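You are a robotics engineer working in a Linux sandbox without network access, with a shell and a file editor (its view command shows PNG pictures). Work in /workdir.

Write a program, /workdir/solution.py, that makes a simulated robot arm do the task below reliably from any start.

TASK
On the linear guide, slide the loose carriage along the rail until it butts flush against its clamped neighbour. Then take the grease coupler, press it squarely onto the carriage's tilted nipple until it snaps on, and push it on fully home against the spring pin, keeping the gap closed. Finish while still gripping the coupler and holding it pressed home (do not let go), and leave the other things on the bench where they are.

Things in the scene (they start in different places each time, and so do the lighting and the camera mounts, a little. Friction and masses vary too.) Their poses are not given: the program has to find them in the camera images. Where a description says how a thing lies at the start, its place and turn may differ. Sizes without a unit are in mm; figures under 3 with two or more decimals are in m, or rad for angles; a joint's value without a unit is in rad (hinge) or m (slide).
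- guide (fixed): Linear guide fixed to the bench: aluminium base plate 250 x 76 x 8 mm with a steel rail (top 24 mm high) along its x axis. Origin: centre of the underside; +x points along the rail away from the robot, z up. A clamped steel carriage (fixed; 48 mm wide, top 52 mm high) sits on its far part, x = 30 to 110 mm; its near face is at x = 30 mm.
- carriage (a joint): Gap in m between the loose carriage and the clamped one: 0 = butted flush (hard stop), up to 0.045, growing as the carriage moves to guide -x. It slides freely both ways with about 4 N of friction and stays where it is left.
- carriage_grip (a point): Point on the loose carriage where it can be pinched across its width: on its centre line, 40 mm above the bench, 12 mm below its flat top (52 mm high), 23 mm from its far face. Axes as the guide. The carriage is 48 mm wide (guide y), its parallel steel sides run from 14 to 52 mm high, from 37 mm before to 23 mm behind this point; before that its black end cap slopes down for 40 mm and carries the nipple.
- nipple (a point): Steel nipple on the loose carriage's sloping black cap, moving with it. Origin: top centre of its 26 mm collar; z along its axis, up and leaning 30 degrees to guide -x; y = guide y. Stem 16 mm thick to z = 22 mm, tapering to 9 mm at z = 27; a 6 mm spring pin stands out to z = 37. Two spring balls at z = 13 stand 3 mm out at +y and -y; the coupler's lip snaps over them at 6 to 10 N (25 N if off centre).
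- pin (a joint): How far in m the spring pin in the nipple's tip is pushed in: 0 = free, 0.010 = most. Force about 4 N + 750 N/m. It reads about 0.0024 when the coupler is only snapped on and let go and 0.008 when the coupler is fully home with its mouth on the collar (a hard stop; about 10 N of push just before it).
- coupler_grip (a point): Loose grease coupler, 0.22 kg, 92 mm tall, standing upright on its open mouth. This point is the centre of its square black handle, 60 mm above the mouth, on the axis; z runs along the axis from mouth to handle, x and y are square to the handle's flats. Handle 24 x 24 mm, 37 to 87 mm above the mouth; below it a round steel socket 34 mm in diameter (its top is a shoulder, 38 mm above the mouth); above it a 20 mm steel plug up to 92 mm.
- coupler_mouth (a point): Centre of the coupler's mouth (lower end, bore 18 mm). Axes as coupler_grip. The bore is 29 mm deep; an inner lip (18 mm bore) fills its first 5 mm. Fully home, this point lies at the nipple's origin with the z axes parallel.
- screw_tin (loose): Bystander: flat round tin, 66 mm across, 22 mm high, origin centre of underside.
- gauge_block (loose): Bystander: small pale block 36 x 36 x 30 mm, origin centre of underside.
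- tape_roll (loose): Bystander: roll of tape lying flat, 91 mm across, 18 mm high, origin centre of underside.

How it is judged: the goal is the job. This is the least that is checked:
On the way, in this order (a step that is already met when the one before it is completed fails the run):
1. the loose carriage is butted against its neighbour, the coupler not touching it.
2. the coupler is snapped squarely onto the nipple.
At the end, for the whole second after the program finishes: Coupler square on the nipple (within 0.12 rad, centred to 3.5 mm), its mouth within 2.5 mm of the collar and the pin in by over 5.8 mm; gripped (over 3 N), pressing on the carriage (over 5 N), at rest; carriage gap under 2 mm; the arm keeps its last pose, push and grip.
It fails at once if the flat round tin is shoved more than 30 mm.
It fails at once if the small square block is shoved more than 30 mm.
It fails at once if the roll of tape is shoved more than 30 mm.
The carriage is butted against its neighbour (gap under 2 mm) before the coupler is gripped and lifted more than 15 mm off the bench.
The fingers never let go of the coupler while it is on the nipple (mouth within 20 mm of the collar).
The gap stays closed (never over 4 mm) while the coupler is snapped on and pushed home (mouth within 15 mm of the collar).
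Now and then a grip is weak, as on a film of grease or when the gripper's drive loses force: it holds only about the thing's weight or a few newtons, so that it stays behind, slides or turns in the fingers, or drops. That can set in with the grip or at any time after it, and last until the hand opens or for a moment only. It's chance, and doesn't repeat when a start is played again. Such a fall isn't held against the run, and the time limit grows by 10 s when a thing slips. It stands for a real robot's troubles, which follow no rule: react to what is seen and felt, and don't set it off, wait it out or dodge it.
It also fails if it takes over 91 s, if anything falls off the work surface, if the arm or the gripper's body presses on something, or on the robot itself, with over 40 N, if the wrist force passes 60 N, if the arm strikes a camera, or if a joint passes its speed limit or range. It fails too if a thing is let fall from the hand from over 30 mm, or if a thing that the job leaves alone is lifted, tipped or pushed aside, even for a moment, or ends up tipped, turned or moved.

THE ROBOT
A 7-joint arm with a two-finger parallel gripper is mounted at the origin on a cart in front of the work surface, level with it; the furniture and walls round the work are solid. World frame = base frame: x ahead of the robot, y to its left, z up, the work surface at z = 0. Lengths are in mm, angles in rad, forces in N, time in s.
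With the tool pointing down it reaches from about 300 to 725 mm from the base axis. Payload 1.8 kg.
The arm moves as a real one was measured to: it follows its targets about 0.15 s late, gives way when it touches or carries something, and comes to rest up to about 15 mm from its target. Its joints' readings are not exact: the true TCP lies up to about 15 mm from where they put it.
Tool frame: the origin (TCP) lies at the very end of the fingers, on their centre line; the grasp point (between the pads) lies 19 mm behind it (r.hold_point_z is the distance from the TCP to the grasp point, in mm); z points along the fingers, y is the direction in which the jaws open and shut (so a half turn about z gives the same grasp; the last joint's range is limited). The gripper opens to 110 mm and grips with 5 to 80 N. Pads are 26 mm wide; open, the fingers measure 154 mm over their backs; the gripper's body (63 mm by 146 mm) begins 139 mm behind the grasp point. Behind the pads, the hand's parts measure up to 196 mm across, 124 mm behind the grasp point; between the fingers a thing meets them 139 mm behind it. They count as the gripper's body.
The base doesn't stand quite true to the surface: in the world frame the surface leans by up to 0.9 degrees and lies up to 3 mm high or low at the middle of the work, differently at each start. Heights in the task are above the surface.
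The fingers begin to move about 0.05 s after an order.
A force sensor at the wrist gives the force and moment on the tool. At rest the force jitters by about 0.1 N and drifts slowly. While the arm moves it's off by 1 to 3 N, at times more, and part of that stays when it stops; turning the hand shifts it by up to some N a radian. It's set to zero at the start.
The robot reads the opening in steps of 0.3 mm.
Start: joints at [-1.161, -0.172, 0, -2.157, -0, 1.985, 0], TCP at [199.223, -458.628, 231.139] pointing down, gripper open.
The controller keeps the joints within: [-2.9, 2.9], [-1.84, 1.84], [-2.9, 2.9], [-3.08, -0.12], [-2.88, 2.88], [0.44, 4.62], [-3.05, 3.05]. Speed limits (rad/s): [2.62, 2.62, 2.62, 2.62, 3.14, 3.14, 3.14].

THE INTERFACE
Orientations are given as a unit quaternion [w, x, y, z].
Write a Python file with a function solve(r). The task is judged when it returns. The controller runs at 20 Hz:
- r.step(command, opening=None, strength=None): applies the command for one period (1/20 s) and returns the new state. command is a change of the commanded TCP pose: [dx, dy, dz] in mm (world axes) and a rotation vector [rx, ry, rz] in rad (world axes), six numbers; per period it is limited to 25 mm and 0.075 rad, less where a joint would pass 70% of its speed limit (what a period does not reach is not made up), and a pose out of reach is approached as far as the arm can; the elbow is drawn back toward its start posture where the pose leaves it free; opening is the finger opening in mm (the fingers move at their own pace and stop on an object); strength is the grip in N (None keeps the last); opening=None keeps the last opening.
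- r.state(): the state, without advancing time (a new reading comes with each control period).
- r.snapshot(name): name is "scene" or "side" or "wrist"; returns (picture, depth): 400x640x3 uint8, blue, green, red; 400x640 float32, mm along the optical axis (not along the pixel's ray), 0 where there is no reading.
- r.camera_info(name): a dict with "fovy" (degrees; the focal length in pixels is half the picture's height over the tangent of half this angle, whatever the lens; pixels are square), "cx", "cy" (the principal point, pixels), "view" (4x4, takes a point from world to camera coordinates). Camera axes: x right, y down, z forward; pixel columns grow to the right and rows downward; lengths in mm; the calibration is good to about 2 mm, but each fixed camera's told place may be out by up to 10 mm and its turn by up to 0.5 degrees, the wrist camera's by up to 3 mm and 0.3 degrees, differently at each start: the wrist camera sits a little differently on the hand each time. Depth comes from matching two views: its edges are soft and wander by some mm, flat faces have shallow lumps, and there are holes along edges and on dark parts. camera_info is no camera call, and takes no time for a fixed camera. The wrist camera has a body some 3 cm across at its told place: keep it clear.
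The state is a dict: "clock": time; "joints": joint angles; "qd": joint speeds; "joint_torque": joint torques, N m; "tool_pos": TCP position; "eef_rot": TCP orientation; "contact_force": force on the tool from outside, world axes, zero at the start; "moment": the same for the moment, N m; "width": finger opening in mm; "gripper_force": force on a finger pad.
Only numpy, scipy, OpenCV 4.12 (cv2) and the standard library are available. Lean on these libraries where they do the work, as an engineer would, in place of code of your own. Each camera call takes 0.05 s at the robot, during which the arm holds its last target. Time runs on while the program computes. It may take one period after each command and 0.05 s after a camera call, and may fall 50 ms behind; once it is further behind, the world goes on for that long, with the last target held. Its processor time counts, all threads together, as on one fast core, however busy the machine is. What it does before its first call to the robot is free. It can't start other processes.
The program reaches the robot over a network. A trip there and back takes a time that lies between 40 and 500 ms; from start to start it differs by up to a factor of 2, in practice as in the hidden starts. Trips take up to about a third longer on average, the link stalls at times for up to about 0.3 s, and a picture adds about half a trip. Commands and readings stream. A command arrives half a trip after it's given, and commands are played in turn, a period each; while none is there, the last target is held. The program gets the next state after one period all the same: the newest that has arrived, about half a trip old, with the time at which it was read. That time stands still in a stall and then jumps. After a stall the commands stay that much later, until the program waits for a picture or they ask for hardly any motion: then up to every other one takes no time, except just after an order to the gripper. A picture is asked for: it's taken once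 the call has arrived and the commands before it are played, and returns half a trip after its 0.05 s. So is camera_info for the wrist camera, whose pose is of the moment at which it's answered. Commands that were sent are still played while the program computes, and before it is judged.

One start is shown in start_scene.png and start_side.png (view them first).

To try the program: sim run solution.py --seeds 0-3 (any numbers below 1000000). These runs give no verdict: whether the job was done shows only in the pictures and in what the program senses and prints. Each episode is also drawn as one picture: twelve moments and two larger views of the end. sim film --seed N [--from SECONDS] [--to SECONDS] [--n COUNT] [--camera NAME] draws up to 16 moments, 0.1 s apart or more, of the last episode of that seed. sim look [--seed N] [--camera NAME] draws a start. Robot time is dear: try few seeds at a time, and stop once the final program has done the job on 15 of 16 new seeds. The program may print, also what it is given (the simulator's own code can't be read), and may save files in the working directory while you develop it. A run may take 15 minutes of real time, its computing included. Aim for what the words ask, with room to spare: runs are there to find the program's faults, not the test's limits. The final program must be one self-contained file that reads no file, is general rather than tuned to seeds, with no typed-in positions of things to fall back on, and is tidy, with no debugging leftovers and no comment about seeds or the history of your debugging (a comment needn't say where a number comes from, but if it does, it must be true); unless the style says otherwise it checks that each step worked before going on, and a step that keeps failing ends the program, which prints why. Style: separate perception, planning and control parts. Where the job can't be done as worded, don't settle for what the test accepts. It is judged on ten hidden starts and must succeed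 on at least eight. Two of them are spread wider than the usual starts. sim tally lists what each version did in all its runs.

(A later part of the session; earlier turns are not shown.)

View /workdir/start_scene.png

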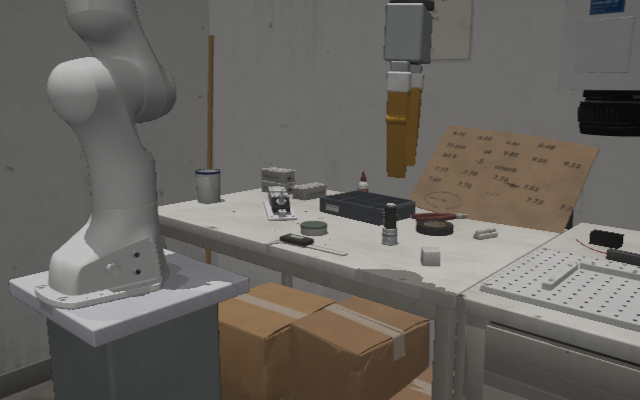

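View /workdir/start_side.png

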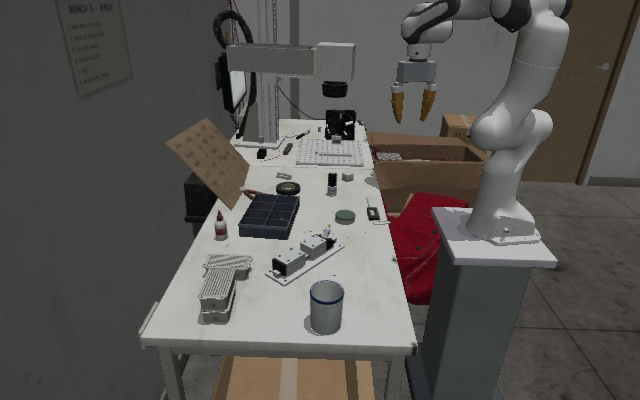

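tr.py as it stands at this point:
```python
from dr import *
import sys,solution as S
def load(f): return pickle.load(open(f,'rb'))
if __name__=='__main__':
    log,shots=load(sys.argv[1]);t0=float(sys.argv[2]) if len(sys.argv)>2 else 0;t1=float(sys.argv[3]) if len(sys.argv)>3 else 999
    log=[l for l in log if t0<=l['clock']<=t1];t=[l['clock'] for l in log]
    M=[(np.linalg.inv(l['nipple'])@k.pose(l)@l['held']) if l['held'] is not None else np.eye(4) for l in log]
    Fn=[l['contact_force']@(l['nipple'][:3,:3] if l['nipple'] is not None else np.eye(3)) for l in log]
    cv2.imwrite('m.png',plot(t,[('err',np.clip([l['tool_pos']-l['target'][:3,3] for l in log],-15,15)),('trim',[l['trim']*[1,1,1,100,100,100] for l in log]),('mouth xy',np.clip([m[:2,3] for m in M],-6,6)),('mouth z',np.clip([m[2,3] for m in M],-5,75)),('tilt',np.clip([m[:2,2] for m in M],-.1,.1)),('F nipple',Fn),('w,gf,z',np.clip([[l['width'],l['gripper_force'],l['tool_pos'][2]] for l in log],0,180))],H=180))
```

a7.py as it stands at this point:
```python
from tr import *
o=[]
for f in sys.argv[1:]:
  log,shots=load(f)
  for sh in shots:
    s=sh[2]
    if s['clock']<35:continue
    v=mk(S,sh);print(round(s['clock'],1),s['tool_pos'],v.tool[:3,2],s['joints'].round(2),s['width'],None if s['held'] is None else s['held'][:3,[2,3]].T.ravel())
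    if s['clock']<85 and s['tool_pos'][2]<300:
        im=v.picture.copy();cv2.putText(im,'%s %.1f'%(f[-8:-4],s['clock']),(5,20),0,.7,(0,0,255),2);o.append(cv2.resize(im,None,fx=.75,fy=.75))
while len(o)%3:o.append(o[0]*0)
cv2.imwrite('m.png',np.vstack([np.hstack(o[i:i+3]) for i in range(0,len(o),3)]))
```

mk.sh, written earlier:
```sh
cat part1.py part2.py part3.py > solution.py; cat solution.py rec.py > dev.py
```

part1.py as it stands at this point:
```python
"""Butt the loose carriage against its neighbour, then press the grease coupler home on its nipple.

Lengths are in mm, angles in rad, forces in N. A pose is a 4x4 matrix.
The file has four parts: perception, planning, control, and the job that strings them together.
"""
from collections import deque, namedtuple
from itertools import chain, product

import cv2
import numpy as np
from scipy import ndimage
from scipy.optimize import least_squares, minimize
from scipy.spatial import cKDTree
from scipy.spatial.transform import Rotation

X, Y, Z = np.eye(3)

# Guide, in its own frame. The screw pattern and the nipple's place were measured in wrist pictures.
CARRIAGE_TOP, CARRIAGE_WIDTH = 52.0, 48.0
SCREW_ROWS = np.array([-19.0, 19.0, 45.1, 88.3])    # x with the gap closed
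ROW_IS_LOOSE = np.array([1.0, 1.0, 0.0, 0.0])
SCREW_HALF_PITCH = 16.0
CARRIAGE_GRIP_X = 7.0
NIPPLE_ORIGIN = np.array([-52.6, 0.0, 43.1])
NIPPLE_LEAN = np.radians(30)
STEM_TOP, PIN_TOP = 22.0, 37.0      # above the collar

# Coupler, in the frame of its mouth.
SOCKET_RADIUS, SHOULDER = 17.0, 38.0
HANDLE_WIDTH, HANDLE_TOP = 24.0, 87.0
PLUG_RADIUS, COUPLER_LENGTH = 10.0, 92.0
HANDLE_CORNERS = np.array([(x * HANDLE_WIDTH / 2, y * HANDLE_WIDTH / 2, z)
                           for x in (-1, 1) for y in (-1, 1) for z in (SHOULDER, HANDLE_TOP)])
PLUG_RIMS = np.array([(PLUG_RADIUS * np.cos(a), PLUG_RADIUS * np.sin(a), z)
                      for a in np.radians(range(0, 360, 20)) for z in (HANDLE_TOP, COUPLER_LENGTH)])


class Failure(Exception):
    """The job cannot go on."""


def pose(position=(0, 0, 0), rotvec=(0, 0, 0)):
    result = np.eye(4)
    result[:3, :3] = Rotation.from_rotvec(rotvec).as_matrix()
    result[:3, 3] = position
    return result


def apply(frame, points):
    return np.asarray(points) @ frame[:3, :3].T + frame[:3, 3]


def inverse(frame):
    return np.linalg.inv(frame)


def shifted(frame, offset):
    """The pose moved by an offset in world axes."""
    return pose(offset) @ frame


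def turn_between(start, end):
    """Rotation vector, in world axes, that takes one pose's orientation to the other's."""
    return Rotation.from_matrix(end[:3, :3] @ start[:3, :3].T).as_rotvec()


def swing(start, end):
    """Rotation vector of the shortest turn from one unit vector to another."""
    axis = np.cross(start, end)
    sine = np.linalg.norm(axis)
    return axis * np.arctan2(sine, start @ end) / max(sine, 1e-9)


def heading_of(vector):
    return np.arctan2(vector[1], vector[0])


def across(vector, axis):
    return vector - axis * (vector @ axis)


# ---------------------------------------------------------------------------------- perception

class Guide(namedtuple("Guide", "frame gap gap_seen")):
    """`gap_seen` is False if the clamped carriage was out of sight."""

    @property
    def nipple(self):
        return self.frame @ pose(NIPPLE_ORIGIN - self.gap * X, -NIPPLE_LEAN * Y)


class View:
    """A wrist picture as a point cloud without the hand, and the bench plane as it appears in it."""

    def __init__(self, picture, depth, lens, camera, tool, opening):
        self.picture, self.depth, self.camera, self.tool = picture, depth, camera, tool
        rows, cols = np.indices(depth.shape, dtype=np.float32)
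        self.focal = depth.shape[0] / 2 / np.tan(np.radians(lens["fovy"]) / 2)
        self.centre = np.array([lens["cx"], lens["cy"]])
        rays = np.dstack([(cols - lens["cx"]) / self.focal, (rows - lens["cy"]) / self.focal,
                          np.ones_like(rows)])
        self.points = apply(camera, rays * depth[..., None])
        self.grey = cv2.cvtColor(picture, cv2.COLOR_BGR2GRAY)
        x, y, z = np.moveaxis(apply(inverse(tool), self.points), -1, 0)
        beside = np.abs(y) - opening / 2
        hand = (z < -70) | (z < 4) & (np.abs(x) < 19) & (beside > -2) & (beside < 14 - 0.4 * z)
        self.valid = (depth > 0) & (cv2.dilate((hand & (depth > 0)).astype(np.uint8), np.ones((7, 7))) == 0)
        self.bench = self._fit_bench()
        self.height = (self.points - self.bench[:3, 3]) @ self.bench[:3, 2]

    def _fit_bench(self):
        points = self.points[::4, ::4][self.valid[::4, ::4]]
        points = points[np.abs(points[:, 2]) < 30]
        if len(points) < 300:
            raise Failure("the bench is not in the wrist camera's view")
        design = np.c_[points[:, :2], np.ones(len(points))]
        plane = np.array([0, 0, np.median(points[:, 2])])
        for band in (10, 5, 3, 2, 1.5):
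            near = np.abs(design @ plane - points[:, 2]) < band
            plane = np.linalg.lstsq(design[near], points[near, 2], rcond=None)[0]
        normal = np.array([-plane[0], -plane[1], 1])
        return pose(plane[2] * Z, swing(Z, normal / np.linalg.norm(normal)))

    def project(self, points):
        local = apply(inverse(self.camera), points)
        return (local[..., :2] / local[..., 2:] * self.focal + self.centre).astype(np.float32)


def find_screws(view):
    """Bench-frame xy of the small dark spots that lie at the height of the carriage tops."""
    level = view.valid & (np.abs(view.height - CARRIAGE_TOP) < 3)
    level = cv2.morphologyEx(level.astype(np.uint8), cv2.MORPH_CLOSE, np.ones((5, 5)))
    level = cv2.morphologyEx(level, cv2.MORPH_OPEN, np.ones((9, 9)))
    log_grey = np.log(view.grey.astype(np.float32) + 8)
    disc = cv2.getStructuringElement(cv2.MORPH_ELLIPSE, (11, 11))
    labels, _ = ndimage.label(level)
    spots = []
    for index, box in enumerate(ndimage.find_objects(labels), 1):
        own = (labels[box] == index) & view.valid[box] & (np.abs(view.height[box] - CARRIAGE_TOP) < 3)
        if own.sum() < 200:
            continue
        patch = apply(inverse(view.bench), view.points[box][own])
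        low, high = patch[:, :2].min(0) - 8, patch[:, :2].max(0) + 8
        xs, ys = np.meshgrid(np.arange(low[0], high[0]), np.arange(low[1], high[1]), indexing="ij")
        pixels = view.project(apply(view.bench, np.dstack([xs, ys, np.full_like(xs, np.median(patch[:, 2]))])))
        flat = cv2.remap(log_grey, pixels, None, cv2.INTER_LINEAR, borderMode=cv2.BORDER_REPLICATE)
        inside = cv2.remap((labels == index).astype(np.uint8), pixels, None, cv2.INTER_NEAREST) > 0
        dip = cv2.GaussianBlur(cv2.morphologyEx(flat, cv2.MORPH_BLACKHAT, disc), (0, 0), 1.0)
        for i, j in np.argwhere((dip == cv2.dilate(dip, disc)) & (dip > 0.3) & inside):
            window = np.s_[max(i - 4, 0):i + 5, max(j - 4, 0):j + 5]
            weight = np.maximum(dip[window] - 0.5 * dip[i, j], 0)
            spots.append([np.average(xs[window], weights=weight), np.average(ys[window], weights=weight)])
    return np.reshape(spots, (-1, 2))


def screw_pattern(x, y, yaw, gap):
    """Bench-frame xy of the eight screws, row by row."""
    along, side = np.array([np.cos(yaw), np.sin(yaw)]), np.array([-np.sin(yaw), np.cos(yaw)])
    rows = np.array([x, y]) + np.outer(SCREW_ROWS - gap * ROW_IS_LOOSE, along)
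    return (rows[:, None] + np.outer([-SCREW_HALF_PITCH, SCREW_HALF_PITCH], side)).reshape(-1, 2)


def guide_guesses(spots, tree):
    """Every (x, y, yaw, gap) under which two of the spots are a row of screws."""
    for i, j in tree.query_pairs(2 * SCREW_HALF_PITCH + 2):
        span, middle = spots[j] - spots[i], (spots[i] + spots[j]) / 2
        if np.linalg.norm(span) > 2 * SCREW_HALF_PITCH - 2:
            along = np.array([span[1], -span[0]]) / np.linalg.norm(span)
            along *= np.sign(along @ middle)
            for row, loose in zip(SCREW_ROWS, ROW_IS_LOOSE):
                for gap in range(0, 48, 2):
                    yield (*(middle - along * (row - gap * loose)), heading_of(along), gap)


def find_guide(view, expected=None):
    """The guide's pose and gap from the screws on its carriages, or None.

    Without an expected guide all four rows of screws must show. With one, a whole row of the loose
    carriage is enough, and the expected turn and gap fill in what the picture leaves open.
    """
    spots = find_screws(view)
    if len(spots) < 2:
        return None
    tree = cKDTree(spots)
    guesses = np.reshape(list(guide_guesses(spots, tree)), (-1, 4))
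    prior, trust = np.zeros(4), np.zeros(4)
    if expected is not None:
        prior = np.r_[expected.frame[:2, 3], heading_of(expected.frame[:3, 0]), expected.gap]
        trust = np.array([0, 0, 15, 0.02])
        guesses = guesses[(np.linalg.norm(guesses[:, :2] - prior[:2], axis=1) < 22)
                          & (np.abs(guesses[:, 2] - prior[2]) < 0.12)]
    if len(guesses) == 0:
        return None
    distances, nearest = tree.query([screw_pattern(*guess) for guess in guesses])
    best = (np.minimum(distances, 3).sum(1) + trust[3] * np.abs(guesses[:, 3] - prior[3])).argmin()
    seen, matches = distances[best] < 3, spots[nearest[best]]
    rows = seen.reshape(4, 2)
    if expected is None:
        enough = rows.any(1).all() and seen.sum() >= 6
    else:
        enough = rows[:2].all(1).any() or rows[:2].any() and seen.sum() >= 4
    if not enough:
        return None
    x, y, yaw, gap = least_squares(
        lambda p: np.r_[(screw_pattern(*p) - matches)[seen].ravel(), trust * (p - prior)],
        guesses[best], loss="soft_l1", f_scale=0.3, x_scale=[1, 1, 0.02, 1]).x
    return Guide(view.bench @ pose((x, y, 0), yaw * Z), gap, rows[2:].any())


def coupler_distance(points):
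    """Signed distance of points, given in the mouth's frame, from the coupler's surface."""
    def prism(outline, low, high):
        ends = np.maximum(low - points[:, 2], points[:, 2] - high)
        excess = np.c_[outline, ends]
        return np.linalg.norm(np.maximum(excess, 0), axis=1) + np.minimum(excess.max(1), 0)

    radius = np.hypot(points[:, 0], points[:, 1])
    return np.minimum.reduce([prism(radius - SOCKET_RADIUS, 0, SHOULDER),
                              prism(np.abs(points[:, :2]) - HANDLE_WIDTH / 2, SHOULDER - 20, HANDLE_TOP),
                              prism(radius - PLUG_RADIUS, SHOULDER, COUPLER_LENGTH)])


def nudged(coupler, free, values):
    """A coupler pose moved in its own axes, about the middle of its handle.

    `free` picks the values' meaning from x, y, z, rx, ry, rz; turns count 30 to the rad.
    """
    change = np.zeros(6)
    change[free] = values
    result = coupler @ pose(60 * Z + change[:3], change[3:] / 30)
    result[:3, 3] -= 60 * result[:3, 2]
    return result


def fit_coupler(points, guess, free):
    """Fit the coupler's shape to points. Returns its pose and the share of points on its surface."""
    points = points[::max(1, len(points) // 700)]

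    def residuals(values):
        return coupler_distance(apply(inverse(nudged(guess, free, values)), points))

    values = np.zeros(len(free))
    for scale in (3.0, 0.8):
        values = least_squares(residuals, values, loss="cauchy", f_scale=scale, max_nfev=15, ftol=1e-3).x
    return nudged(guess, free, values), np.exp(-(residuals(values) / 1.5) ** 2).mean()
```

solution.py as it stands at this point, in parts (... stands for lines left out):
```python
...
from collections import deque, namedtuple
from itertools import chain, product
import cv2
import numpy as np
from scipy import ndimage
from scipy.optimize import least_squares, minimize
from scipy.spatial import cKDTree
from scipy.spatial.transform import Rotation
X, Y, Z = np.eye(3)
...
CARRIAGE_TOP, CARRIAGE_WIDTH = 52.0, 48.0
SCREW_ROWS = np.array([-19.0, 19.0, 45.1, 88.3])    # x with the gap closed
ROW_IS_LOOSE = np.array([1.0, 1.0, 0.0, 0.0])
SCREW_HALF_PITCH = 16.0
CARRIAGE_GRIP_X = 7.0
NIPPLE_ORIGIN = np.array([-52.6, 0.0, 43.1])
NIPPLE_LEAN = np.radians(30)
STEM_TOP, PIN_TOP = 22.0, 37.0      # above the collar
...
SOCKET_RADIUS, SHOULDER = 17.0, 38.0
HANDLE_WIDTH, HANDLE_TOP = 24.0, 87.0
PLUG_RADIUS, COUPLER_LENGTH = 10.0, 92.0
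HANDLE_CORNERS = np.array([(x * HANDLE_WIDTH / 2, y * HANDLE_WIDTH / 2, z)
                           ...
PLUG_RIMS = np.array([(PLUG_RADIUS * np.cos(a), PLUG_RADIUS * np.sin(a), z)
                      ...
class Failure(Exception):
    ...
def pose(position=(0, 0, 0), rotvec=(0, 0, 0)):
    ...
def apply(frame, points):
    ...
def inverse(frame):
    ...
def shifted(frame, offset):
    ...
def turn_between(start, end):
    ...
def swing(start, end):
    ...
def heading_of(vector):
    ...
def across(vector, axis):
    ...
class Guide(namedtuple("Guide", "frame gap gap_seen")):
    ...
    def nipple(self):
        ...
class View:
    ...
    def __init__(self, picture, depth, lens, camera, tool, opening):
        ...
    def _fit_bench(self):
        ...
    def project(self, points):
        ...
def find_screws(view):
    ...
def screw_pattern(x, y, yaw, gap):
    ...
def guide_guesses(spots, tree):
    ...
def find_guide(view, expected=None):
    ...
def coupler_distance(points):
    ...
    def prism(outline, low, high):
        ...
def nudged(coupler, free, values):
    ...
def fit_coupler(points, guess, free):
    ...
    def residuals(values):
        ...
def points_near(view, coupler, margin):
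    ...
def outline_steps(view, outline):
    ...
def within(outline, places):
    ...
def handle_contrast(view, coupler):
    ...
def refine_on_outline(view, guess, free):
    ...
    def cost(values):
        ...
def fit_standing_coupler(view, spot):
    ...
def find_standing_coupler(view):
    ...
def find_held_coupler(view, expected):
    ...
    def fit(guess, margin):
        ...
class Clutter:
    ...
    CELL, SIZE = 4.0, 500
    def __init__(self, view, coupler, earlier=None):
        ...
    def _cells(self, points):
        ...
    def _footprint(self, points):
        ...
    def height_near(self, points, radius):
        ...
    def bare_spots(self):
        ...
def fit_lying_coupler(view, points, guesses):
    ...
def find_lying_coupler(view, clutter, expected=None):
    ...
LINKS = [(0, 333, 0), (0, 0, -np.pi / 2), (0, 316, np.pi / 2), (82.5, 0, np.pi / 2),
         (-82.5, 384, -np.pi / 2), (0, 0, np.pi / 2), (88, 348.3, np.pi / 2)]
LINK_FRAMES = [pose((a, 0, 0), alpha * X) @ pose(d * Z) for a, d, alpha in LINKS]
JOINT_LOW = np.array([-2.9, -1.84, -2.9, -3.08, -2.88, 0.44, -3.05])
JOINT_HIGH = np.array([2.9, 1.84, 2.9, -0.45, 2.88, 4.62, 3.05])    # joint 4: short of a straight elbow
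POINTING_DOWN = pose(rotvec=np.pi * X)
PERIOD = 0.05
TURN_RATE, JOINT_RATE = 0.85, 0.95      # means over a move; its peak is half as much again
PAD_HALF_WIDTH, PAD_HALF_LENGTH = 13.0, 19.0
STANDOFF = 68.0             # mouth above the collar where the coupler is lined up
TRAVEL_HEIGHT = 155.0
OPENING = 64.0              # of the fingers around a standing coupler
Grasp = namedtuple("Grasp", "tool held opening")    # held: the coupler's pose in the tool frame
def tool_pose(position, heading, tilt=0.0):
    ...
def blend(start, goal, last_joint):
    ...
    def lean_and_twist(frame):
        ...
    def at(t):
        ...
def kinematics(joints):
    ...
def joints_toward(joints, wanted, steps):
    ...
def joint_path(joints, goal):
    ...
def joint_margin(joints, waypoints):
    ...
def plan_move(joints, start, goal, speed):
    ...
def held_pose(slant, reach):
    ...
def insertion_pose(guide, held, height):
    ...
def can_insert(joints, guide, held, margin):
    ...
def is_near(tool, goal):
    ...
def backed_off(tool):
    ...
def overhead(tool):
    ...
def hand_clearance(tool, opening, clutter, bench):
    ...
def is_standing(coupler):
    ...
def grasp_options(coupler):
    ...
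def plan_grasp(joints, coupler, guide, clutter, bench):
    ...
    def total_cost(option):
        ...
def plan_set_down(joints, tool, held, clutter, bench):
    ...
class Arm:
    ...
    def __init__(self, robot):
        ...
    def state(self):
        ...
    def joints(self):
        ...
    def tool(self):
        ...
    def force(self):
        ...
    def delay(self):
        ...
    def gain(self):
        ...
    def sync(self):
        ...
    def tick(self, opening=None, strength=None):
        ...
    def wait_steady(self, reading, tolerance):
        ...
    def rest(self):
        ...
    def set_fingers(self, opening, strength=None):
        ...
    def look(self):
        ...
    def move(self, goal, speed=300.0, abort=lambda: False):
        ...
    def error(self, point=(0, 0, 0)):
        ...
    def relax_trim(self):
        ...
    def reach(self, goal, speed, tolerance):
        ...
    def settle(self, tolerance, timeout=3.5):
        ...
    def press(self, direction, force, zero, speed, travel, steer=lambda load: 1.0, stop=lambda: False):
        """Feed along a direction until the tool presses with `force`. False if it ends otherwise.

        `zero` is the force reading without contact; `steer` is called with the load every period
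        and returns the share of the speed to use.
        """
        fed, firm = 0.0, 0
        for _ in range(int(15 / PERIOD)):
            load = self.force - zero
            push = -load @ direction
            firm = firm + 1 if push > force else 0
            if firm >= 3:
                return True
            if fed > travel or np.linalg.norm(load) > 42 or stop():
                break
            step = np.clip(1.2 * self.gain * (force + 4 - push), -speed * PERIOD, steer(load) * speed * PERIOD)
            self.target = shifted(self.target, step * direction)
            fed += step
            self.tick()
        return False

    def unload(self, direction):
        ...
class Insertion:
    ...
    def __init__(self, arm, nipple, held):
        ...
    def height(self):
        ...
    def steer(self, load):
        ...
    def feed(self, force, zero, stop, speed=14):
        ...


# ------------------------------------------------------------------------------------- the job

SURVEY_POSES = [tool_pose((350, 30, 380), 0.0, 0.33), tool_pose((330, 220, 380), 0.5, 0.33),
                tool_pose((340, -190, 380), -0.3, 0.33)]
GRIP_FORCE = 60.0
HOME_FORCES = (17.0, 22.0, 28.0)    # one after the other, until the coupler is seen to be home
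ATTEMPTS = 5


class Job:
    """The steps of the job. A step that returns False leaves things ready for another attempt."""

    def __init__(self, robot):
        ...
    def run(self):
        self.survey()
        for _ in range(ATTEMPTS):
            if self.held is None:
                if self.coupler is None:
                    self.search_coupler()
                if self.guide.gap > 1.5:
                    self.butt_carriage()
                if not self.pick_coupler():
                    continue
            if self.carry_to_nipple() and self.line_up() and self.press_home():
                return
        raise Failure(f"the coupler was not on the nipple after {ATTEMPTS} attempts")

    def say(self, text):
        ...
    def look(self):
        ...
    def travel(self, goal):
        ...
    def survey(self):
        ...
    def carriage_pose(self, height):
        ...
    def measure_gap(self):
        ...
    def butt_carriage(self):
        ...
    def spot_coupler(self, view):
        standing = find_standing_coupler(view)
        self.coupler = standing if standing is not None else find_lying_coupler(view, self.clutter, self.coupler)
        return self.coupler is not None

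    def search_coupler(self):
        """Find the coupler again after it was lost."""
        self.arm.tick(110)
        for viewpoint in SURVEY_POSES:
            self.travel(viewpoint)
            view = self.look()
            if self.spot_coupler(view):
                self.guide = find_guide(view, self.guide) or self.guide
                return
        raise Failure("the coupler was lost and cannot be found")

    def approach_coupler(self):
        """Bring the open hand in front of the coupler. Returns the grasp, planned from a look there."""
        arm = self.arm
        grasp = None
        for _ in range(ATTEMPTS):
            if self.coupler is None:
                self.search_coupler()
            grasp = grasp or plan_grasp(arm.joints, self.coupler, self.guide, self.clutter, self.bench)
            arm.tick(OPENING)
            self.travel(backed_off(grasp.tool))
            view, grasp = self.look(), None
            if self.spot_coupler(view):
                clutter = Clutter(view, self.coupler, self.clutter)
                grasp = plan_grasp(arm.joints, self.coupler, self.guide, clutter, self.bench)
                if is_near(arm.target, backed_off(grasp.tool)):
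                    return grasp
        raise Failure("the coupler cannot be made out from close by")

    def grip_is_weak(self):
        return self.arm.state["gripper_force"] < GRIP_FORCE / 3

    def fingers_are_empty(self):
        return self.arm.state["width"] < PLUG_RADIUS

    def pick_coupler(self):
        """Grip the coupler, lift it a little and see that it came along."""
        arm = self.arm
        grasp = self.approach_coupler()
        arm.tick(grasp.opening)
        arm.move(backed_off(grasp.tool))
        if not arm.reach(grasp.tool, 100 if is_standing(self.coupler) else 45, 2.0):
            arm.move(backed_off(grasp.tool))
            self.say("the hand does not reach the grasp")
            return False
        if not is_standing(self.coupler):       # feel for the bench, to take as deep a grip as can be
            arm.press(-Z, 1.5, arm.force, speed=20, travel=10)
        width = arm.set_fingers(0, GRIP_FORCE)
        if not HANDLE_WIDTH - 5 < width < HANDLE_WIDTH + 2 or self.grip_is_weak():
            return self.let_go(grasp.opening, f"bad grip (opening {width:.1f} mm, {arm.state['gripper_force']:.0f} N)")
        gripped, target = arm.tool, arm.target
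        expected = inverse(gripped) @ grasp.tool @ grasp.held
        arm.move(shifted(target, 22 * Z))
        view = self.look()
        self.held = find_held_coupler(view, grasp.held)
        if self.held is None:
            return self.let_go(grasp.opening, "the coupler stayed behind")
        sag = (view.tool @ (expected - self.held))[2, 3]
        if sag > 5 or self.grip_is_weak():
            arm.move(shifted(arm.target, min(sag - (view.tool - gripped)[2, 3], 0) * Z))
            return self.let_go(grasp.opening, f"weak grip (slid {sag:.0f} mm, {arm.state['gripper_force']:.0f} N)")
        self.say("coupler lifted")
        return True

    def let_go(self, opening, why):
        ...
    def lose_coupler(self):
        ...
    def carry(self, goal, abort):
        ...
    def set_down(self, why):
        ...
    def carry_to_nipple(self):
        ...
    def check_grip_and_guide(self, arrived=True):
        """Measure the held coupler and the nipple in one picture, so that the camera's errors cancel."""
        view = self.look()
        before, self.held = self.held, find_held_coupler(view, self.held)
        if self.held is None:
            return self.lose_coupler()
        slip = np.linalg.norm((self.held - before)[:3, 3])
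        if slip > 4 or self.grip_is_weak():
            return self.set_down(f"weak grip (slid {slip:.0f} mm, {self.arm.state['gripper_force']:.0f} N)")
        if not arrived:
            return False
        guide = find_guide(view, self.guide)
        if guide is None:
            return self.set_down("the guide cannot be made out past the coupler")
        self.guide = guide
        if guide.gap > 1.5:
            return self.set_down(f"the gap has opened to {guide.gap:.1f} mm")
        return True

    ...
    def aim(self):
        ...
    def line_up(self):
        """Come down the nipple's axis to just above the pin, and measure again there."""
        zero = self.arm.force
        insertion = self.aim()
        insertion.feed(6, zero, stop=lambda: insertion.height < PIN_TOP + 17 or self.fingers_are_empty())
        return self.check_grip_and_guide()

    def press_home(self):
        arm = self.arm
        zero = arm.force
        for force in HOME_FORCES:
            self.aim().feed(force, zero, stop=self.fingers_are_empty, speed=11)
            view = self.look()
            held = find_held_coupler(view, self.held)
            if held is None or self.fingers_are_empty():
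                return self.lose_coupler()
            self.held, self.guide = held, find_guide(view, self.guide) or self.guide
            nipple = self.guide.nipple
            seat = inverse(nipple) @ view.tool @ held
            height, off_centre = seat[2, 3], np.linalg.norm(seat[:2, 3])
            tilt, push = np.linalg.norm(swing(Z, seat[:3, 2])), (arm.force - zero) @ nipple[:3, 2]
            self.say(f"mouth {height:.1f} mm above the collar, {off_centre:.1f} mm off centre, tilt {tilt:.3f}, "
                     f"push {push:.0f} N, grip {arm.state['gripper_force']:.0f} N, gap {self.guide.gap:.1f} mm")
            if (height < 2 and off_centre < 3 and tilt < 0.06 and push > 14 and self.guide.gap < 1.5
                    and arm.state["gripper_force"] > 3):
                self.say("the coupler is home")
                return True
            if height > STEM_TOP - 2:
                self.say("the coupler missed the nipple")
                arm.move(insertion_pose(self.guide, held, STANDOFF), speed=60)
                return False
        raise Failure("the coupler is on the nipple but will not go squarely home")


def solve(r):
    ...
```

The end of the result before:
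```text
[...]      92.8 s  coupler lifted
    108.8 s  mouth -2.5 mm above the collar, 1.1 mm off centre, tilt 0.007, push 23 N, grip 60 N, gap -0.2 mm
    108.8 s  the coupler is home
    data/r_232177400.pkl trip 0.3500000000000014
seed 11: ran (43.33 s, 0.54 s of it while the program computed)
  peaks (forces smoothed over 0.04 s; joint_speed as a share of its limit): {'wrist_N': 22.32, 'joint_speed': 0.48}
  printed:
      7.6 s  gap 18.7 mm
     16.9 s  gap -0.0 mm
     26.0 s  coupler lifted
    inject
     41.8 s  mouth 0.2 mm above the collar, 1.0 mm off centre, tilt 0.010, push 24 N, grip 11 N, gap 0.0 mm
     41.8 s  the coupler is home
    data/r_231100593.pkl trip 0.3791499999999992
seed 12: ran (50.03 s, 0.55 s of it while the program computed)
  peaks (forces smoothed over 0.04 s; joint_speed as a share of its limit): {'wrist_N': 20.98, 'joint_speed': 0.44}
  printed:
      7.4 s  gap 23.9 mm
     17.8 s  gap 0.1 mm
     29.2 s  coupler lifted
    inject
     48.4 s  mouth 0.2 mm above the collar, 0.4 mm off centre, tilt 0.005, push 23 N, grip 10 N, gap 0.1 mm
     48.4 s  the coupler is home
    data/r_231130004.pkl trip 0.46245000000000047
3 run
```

```bash
cd /workdir; python3 tr.py data/r_232177400.pkl 30 95; cp m.png m2.png; python3 a7.py data/r_232177400.pkl; sim film --seed 10 --from 36 --to 45 --n 12 --camera wrist
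```

View /workdir/m2.png

View /workdir/m.png

View /workdir/pics/part_3_10.png

```text
44.7 [463.316  71.726  48.815] [ 0.074  0.042 -0.996] [ 0.14 -0.06  0.   -2.58  0.06  2.6  -0.44] 32.368 [-0.43  -0.    -0.903 28.367 -1.761 39.786]
48.6 [355.268  35.808 380.103] [ 0.336  0.018 -0.942] [ 0.04 -1.    0.05 -2.51  0.04  1.85  0.05] 109.888 None
52.1 [447.86   57.783 157.58 ] [-0.124 -0.064 -0.99 ] [ 0.13 -0.12  0.03 -2.27 -0.04  2.02 -0.32] 63.92 None
59.5 [434.032  52.595  88.736] [-0.136 -0.069 -0.988] [ 0.14 -0.05  0.02 -2.39 -0.06  2.19 -0.32] 20.672 None
63.6 [446.909  54.876 154.571] [-0.124 -0.074 -0.99 ] [ 0.14 -0.12  0.02 -2.28 -0.06  2.03 -0.32] 63.92 None
70.0 [435.37   50.485  89.16 ] [-0.127 -0.084 -0.988] [ 0.15 -0.05  0.01 -2.39 -0.08  2.2  -0.38] 20.944 None
74.0 [447.934  52.19  154.656] [-0.115 -0.09  -0.989] [ 0.15 -0.12  0.01 -2.29 -0.08  2.03 -0.38] 63.92 None
80.3 [434.162  48.763  90.775] [-0.116 -0.081 -0.99 ] [ 0.15 -0.07  0.01 -2.41 -0.08  2.21 -0.38] 21.215999999999998 None
84.4 [446.435  49.213 156.113] [-0.104 -0.087 -0.991] [ 0.15 -0.14  0.01 -2.3  -0.08  2.05 -0.38] 63.92 None
92.8 [430.925  48.728  98.645] [-0.083 -0.062 -0.995] [ 0.14 -0.13  0.01 -2.45 -0.06  2.23 -0.38] 20.672 None
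95.3 [419.687  39.779 145.461] [-0.282 -0.146 -0.948] [ 0.14 -0.01  0.03 -2.18 -0.1   1.86 -0.33] 20.672 [-0.772 -0.    -0.636 40.103 -1.701 26.398]
99.2 [422.357  41.368 130.528] [-0.313 -0.196 -0.929] [ 0.17  0.06  0.03 -2.14 -0.14  1.84 -0.27] 20.672 [-0.788 -0.    -0.615 41.455 -1.532 25.448]
108.8 [444.301  56.798  88.748] [-0.312 -0.208 -0.927] [ 0.23  0.19 -0.01 -2.09 -0.14  1.91 -0.24] 20.672 [-0.785 -0.    -0.62  41.088 -1.691 25.509]
picture: /workdir/pics/part_3_10.png
```

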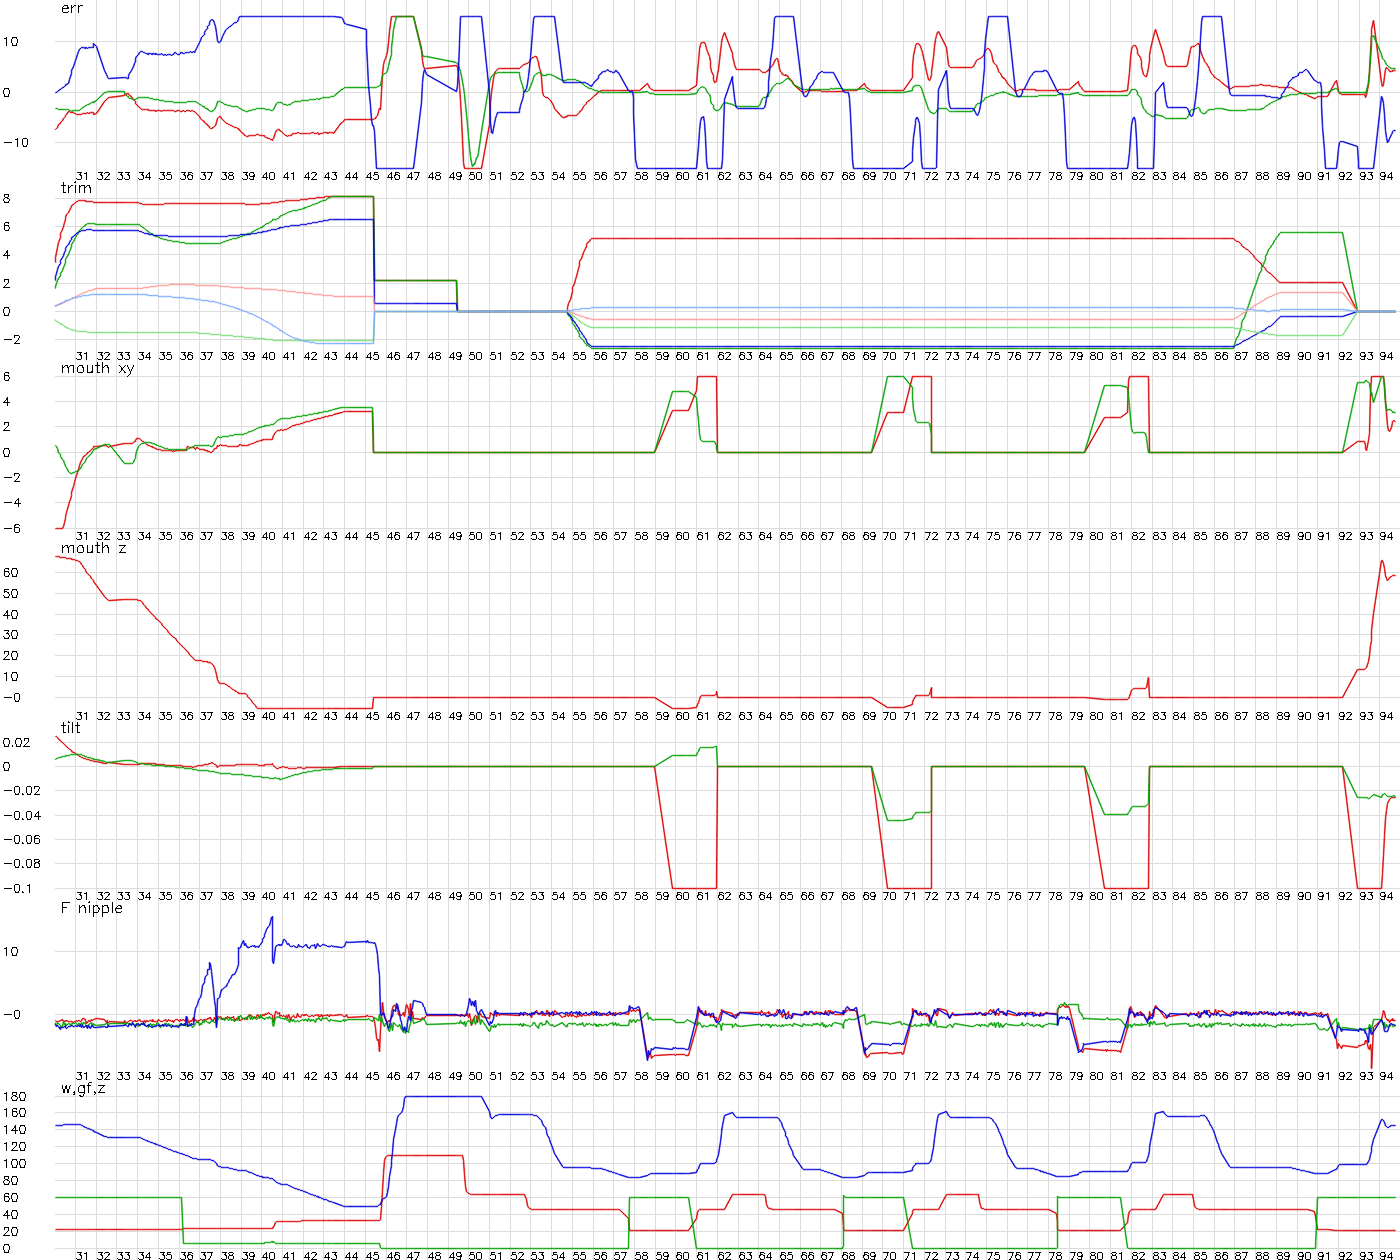

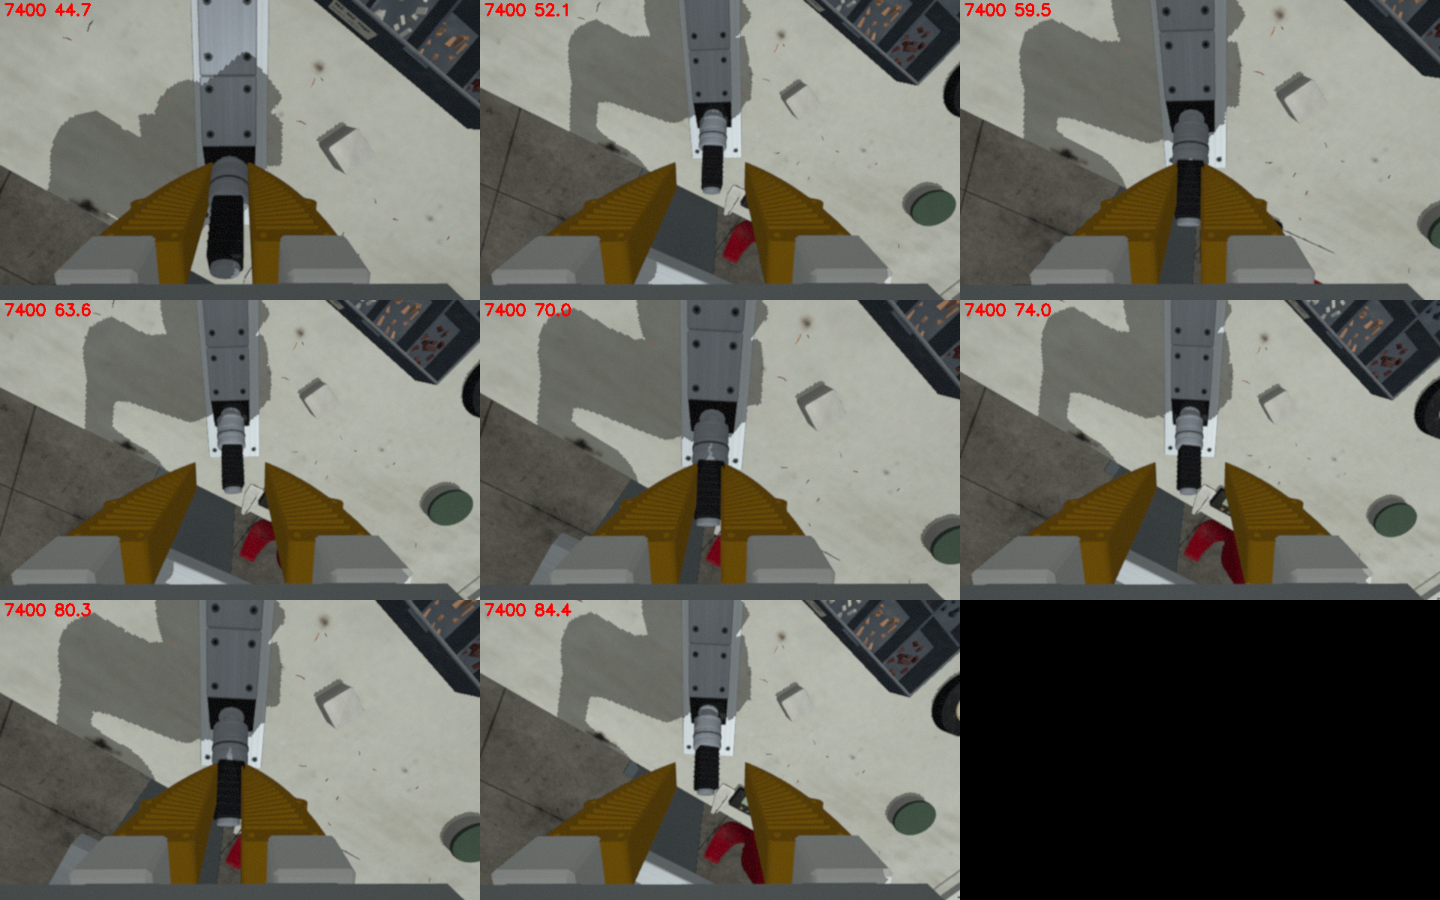

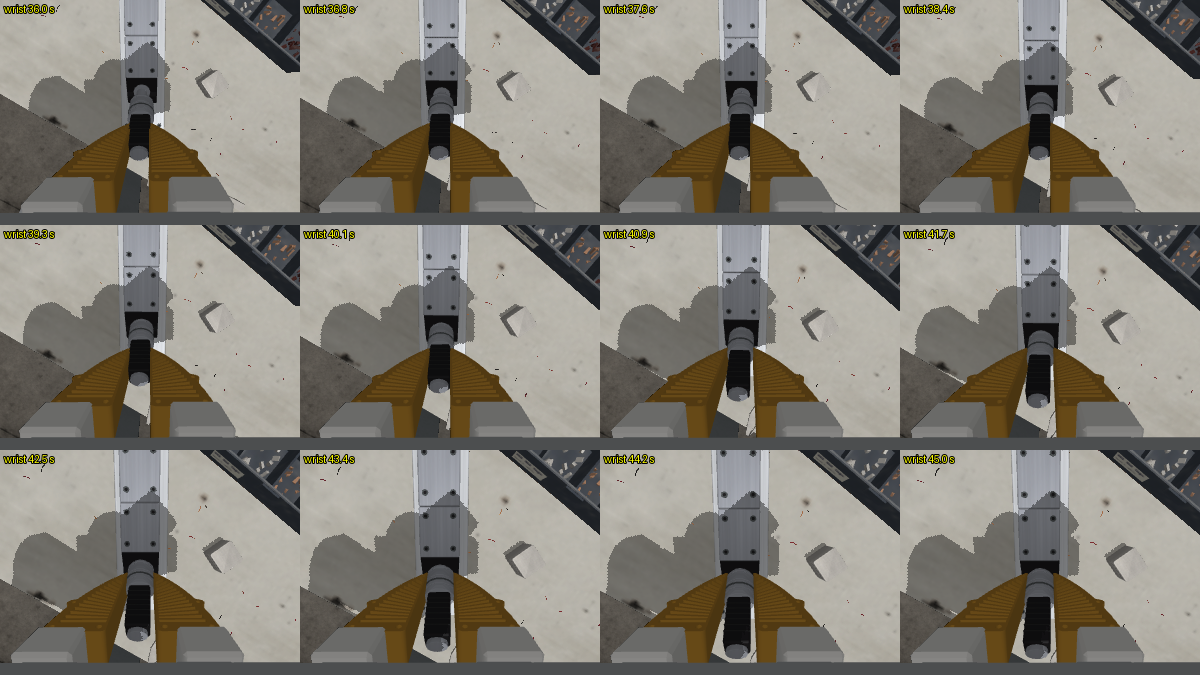

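```bash
cd /workdir; python3 - <<'E'
s=open('part3.py').read()
s=s.replace("(force + 4 - push)","(force + 3 - push)")
s=s.replace("HOME_FORCES = (17.0, 22.0, 28.0)    # one after the other, until the coupler is seen to be home\n","HOME_FORCE = 15.0\nGENTLE_FORCE = 11.0     # for a weak grip: a harder push prises the fingers over the coupler's shoulder\n")
a=s.index("    def press_home");b=s.index("def solve")
s=s[:a]+'''    def push(self, extra, zero, weak):
        """Feed the coupler on, gently once the grip gives. Returns whether it did, and how far it slid."""
        insertion = self.aim()

        def giving():
            return self.grip_is_weak() or insertion.height < -3

        if not weak:
            insertion.feed(HOME_FORCE + extra, zero, stop=giving, speed=11)
            weak = giving()
        if weak:
            insertion.feed(GENTLE_FORCE + extra, zero, speed=9,
                           stop=lambda: insertion.height < -12 or self.fingers_are_empty())
        return weak, max(-insertion.height, 0)

    def press_home(self):
        """Snap the coupler on and press it home, harder each time a look shows that it is not."""
        arm = self.arm
        zero, weak = arm.force, False
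        for extra in (0, 2, 6, 12):
            weak, slide = self.push(extra, zero, weak)
            view = self.look()
            if self.fingers_are_empty():
                return self.lose_coupler()
            held = find_held_coupler(view, self.held @ pose(slide * Z))
            if held is None:
                raise Failure("the coupler cannot be made out on the nipple")
            self.held, self.guide = held, find_guide(view, self.guide) or self.guide
            seat = self.seat(view.tool @ held)
            push, grip = (arm.force - zero) @ self.guide.nipple[:3, 2], arm.state["gripper_force"]
            self.say(f"mouth {seat.height:.1f} mm above the collar, {seat.offset:.1f} mm off centre, "
                     f"tilt {seat.tilt:.3f}, push {push:.0f} N, grip {grip:.0f} N, gap {self.guide.gap:.1f} mm")
            if (seat.height < 2 and seat.offset < 3 and seat.tilt < 0.06 and push > GENTLE_FORCE
                    and grip > 3 and self.guide.gap < 1.5):
                self.say("the coupler is home" + (", though the grip is weak" if weak else ""))
                return True
            if seat.height > STEM_TOP:
                self.say("the coupler missed the nipple")
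                arm.move(insertion_pose(self.guide, held, STANDOFF), speed=60)
                return False
        raise Failure("the coupler is on the nipple but will not stay squarely home")


'''+s[b:]
s=s.replace("self.seat(view.tool @ held)","self.guide.seat(view.tool @ held)")
s=s.replace("""            if self.carry_to_nipple() and self.line_up() and self.press_home():
""","""            if ((self.is_on_nipple() or self.carry_to_nipple())
                    and (self.is_on_nipple() or self.line_up()) and self.press_home()):
""")
s=s.replace("""    def pick_coupler(self):""","""    def is_on_nipple(self):
        return self.guide.seat(self.arm.tool @ self.held).engaged

    def pick_coupler(self):""")
s=s.replace("""        if not is_standing(self.coupler):       # feel""","""        on_nipple = self.guide.seat(self.coupler).engaged
        if not is_standing(self.coupler) and not on_nipple:     # feel""")
s=s.replace("""        gripped, target = arm.tool, arm.target
""","""        if on_nipple:
            self.held = grasp.held
            return self.check_grip_and_guide()
        gripped, target = arm.tool, arm.target
""")
s=s.replace("""        slip = np.linalg.norm((self.held - before)[:3, 3])
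""","""        guide = find_guide(view, self.guide)
        self.guide = guide or self.guide
        if self.is_on_nipple():
            return True
        slip = np.linalg.norm((self.held - before)[:3, 3])
""")
s=s.replace("""        guide = find_guide(view, self.guide)
        if guide is None:
            return self.set_down("the guide cannot be made out past the coupler")
        self.guide = guide
""","""        if guide is None:
            return self.set_down("the guide cannot be made out past the coupler")
""")
s=s.replace("""            if self.spot_coupler(view):
                self.guide = find_guide(view, self.guide) or self.guide
                return
""","""            if self.spot_coupler(view):
                return
""")
s=s.replace("""        standing = find_standing_coupler(view)
""","""        self.guide = find_guide(view, self.guide) or self.guide
        standing = find_standing_coupler(view)
""")
open('part3.py','w').write(s)
s=open('part1.py').read()
s=s.replace('''-NIPPLE_LEAN * Y)
''','''-NIPPLE_LEAN * Y)

    def seat(self, coupler):
        local = inverse(self.nipple) @ coupler
        return Seat(local[2, 3], np.linalg.norm(local[:2, 3]), np.linalg.norm(swing(Z, local[:3, 2])))
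''')
s=s.replace('''class Guide(''','''class Seat(namedtuple("Seat", "height offset tilt")):
    """How the coupler's mouth lies to the nipple: above its collar, off its axis, and out of square."""

    @property
    def engaged(self):
        return self.height < STEM_TOP + 3 and self.offset < 6 and self.tilt < 0.5


class Guide(''')
open('part1.py','w').write(s)
E
sh mk.sh; cat dev.py inj2.py > dev3.py; sim run dev3.py --seeds 10-11 | tee out.txt | grep -v picture; sim run dev.py --seeds 13-18 | tee out.txt | grep -v picture
```

```text
seed 10: ran (42.28 s, 0.62 s of it while the program computed)
  peaks (forces smoothed over 0.04 s; joint_speed as a share of its limit): {'wrist_N': 12.01, 'joint_speed': 0.48}
  printed:
      7.3 s  gap 27.3 mm
     16.9 s  gap -0.4 mm
     25.4 s  coupler lifted
    inject
     40.7 s  mouth -0.7 mm above the collar, 0.2 mm off centre, tilt 0.012, push 13 N, grip 5 N, gap -0.2 mm
     40.7 s  the coupler is home, though the grip is weak
    data/r_233310140.pkl trip 0.3667000000000016
seed 11: ran (48.93 s, 0.87 s of it while the program computed)
  peaks (forces smoothed over 0.04 s; joint_speed as a share of its limit): {'wrist_N': 14.6, 'joint_speed': 0.47}
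  printed:
      7.5 s  gap 18.7 mm
     17.2 s  gap -0.1 mm
     26.0 s  coupler lifted
    inject
     40.5 s  mouth 1.3 mm above the collar, 0.6 mm off centre, tilt 0.075, push 12 N, grip 5 N, gap -0.0 mm
     43.2 s  mouth 1.0 mm above the collar, 1.3 mm off centre, tilt 0.081, push 15 N, grip 7 N, gap 0.0 mm
     47.4 s  mouth 0.1 mm above the collar, 1.1 mm off centre, tilt 0.008, push 12 N, grip 5 N, gap -0.0 mm
     47.4 s  the coupler is home, though the grip is weak
    data/r_233440431.pkl trip 0.38750000000000284
2 run
seed 13: ran (40.06 s, 0.54 s of it while the program computed)
  peaks (forces smoothed over 0.04 s; joint_speed as a share of its limit): {'wrist_N': 16.9, 'joint_speed': 0.49}
  printed:
      6.8 s  gap 17.4 mm
     15.9 s  gap 0.3 mm
     24.2 s  coupler lifted
     38.5 s  mouth 1.1 mm above the collar, 0.1 mm off centre, tilt 0.008, push 19 N, grip 60 N, gap 0.2 mm
     38.5 s  the coupler is home
    data/r_233856801.pkl trip 0.31659999999999755
seed 14: ran (43.77 s, 0.65 s of it while the program computed)
  peaks (forces smoothed over 0.04 s; joint_speed as a share of its limit): {'wrist_N': 17.7, 'joint_speed': 0.48}
  printed:
      7.1 s  gap 31.0 mm
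     16.9 s  gap 0.0 mm
     26.6 s  coupler lifted
     42.2 s  mouth 0.6 mm above the collar, 0.9 mm off centre, tilt 0.006, push 20 N, grip 60 N, gap 0.2 mm
     42.2 s  the coupler is home
    data/r_233915725.pkl trip 0.3500000000000014
seed 15: ran (41.15 s, 0.55 s of it while the program computed)
  peaks (forces smoothed over 0.04 s; joint_speed as a share of its limit): {'wrist_N': 17.8, 'joint_speed': 0.49}
  printed:
      6.6 s  gap 29.2 mm
     15.7 s  gap -0.3 mm
     24.4 s  coupler lifted
     39.6 s  mouth -0.0 mm above the collar, 0.4 mm off centre, tilt 0.003, push 20 N, grip 60 N, gap -0.1 mm
     39.6 s  the coupler is home
    data/r_233917442.pkl trip 0.28335
seed 16: ran (51.85 s, 0.55 s of it while the program computed)
  peaks (forces smoothed over 0.04 s; joint_speed as a share of its limit): {'wrist_N': 22.63, 'joint_speed': 0.45}
  printed:
      7.4 s  gap 30.2 mm
     18.4 s  gap -0.3 mm
     30.7 s  coupler lifted
     50.2 s  mouth -0.2 mm above the collar, 0.7 mm off centre, tilt 0.006, push 25 N, grip 60 N, gap -0.1 mm
     50.2 s  the coupler is home
    data/r_233941442.pkl trip 0.5000000000000007
seed 17: ran (48.27 s, 0.57 s of it while the program computed)
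  peaks (forces smoothed over 0.04 s; joint_speed as a share of its limit): {'wrist_N': 19.96, 'joint_speed': 0.5}
  printed:
      7.4 s  gap 20.3 mm
     18.2 s  gap -0.1 mm
     29.1 s  coupler lifted
     46.6 s  mouth 0.3 mm above the collar, 0.4 mm off centre, tilt 0.006, push 22 N, grip 60 N, gap -0.1 mm
     46.6 s  the coupler is home
    data/r_234243846.pkl trip 0.48749999999999916
seed 18: ran (50.8 s, 0.62 s of it while the program computed)
  peaks (forces smoothed over 0.04 s; joint_speed as a share of its limit): {'wrist_N': 18.13, 'joint_speed': 0.5}
  printed:
      7.5 s  gap 39.2 mm
     19.8 s  gap -0.2 mm
     30.7 s  coupler lifted
     49.2 s  mouth 0.0 mm above the collar, 0.5 mm off centre, tilt 0.005, push 21 N, grip 60 N, gap 0.0 mm
     49.2 s  the coupler is home
    data/r_234334728.pkl trip 0.491699999999998
6 run
```

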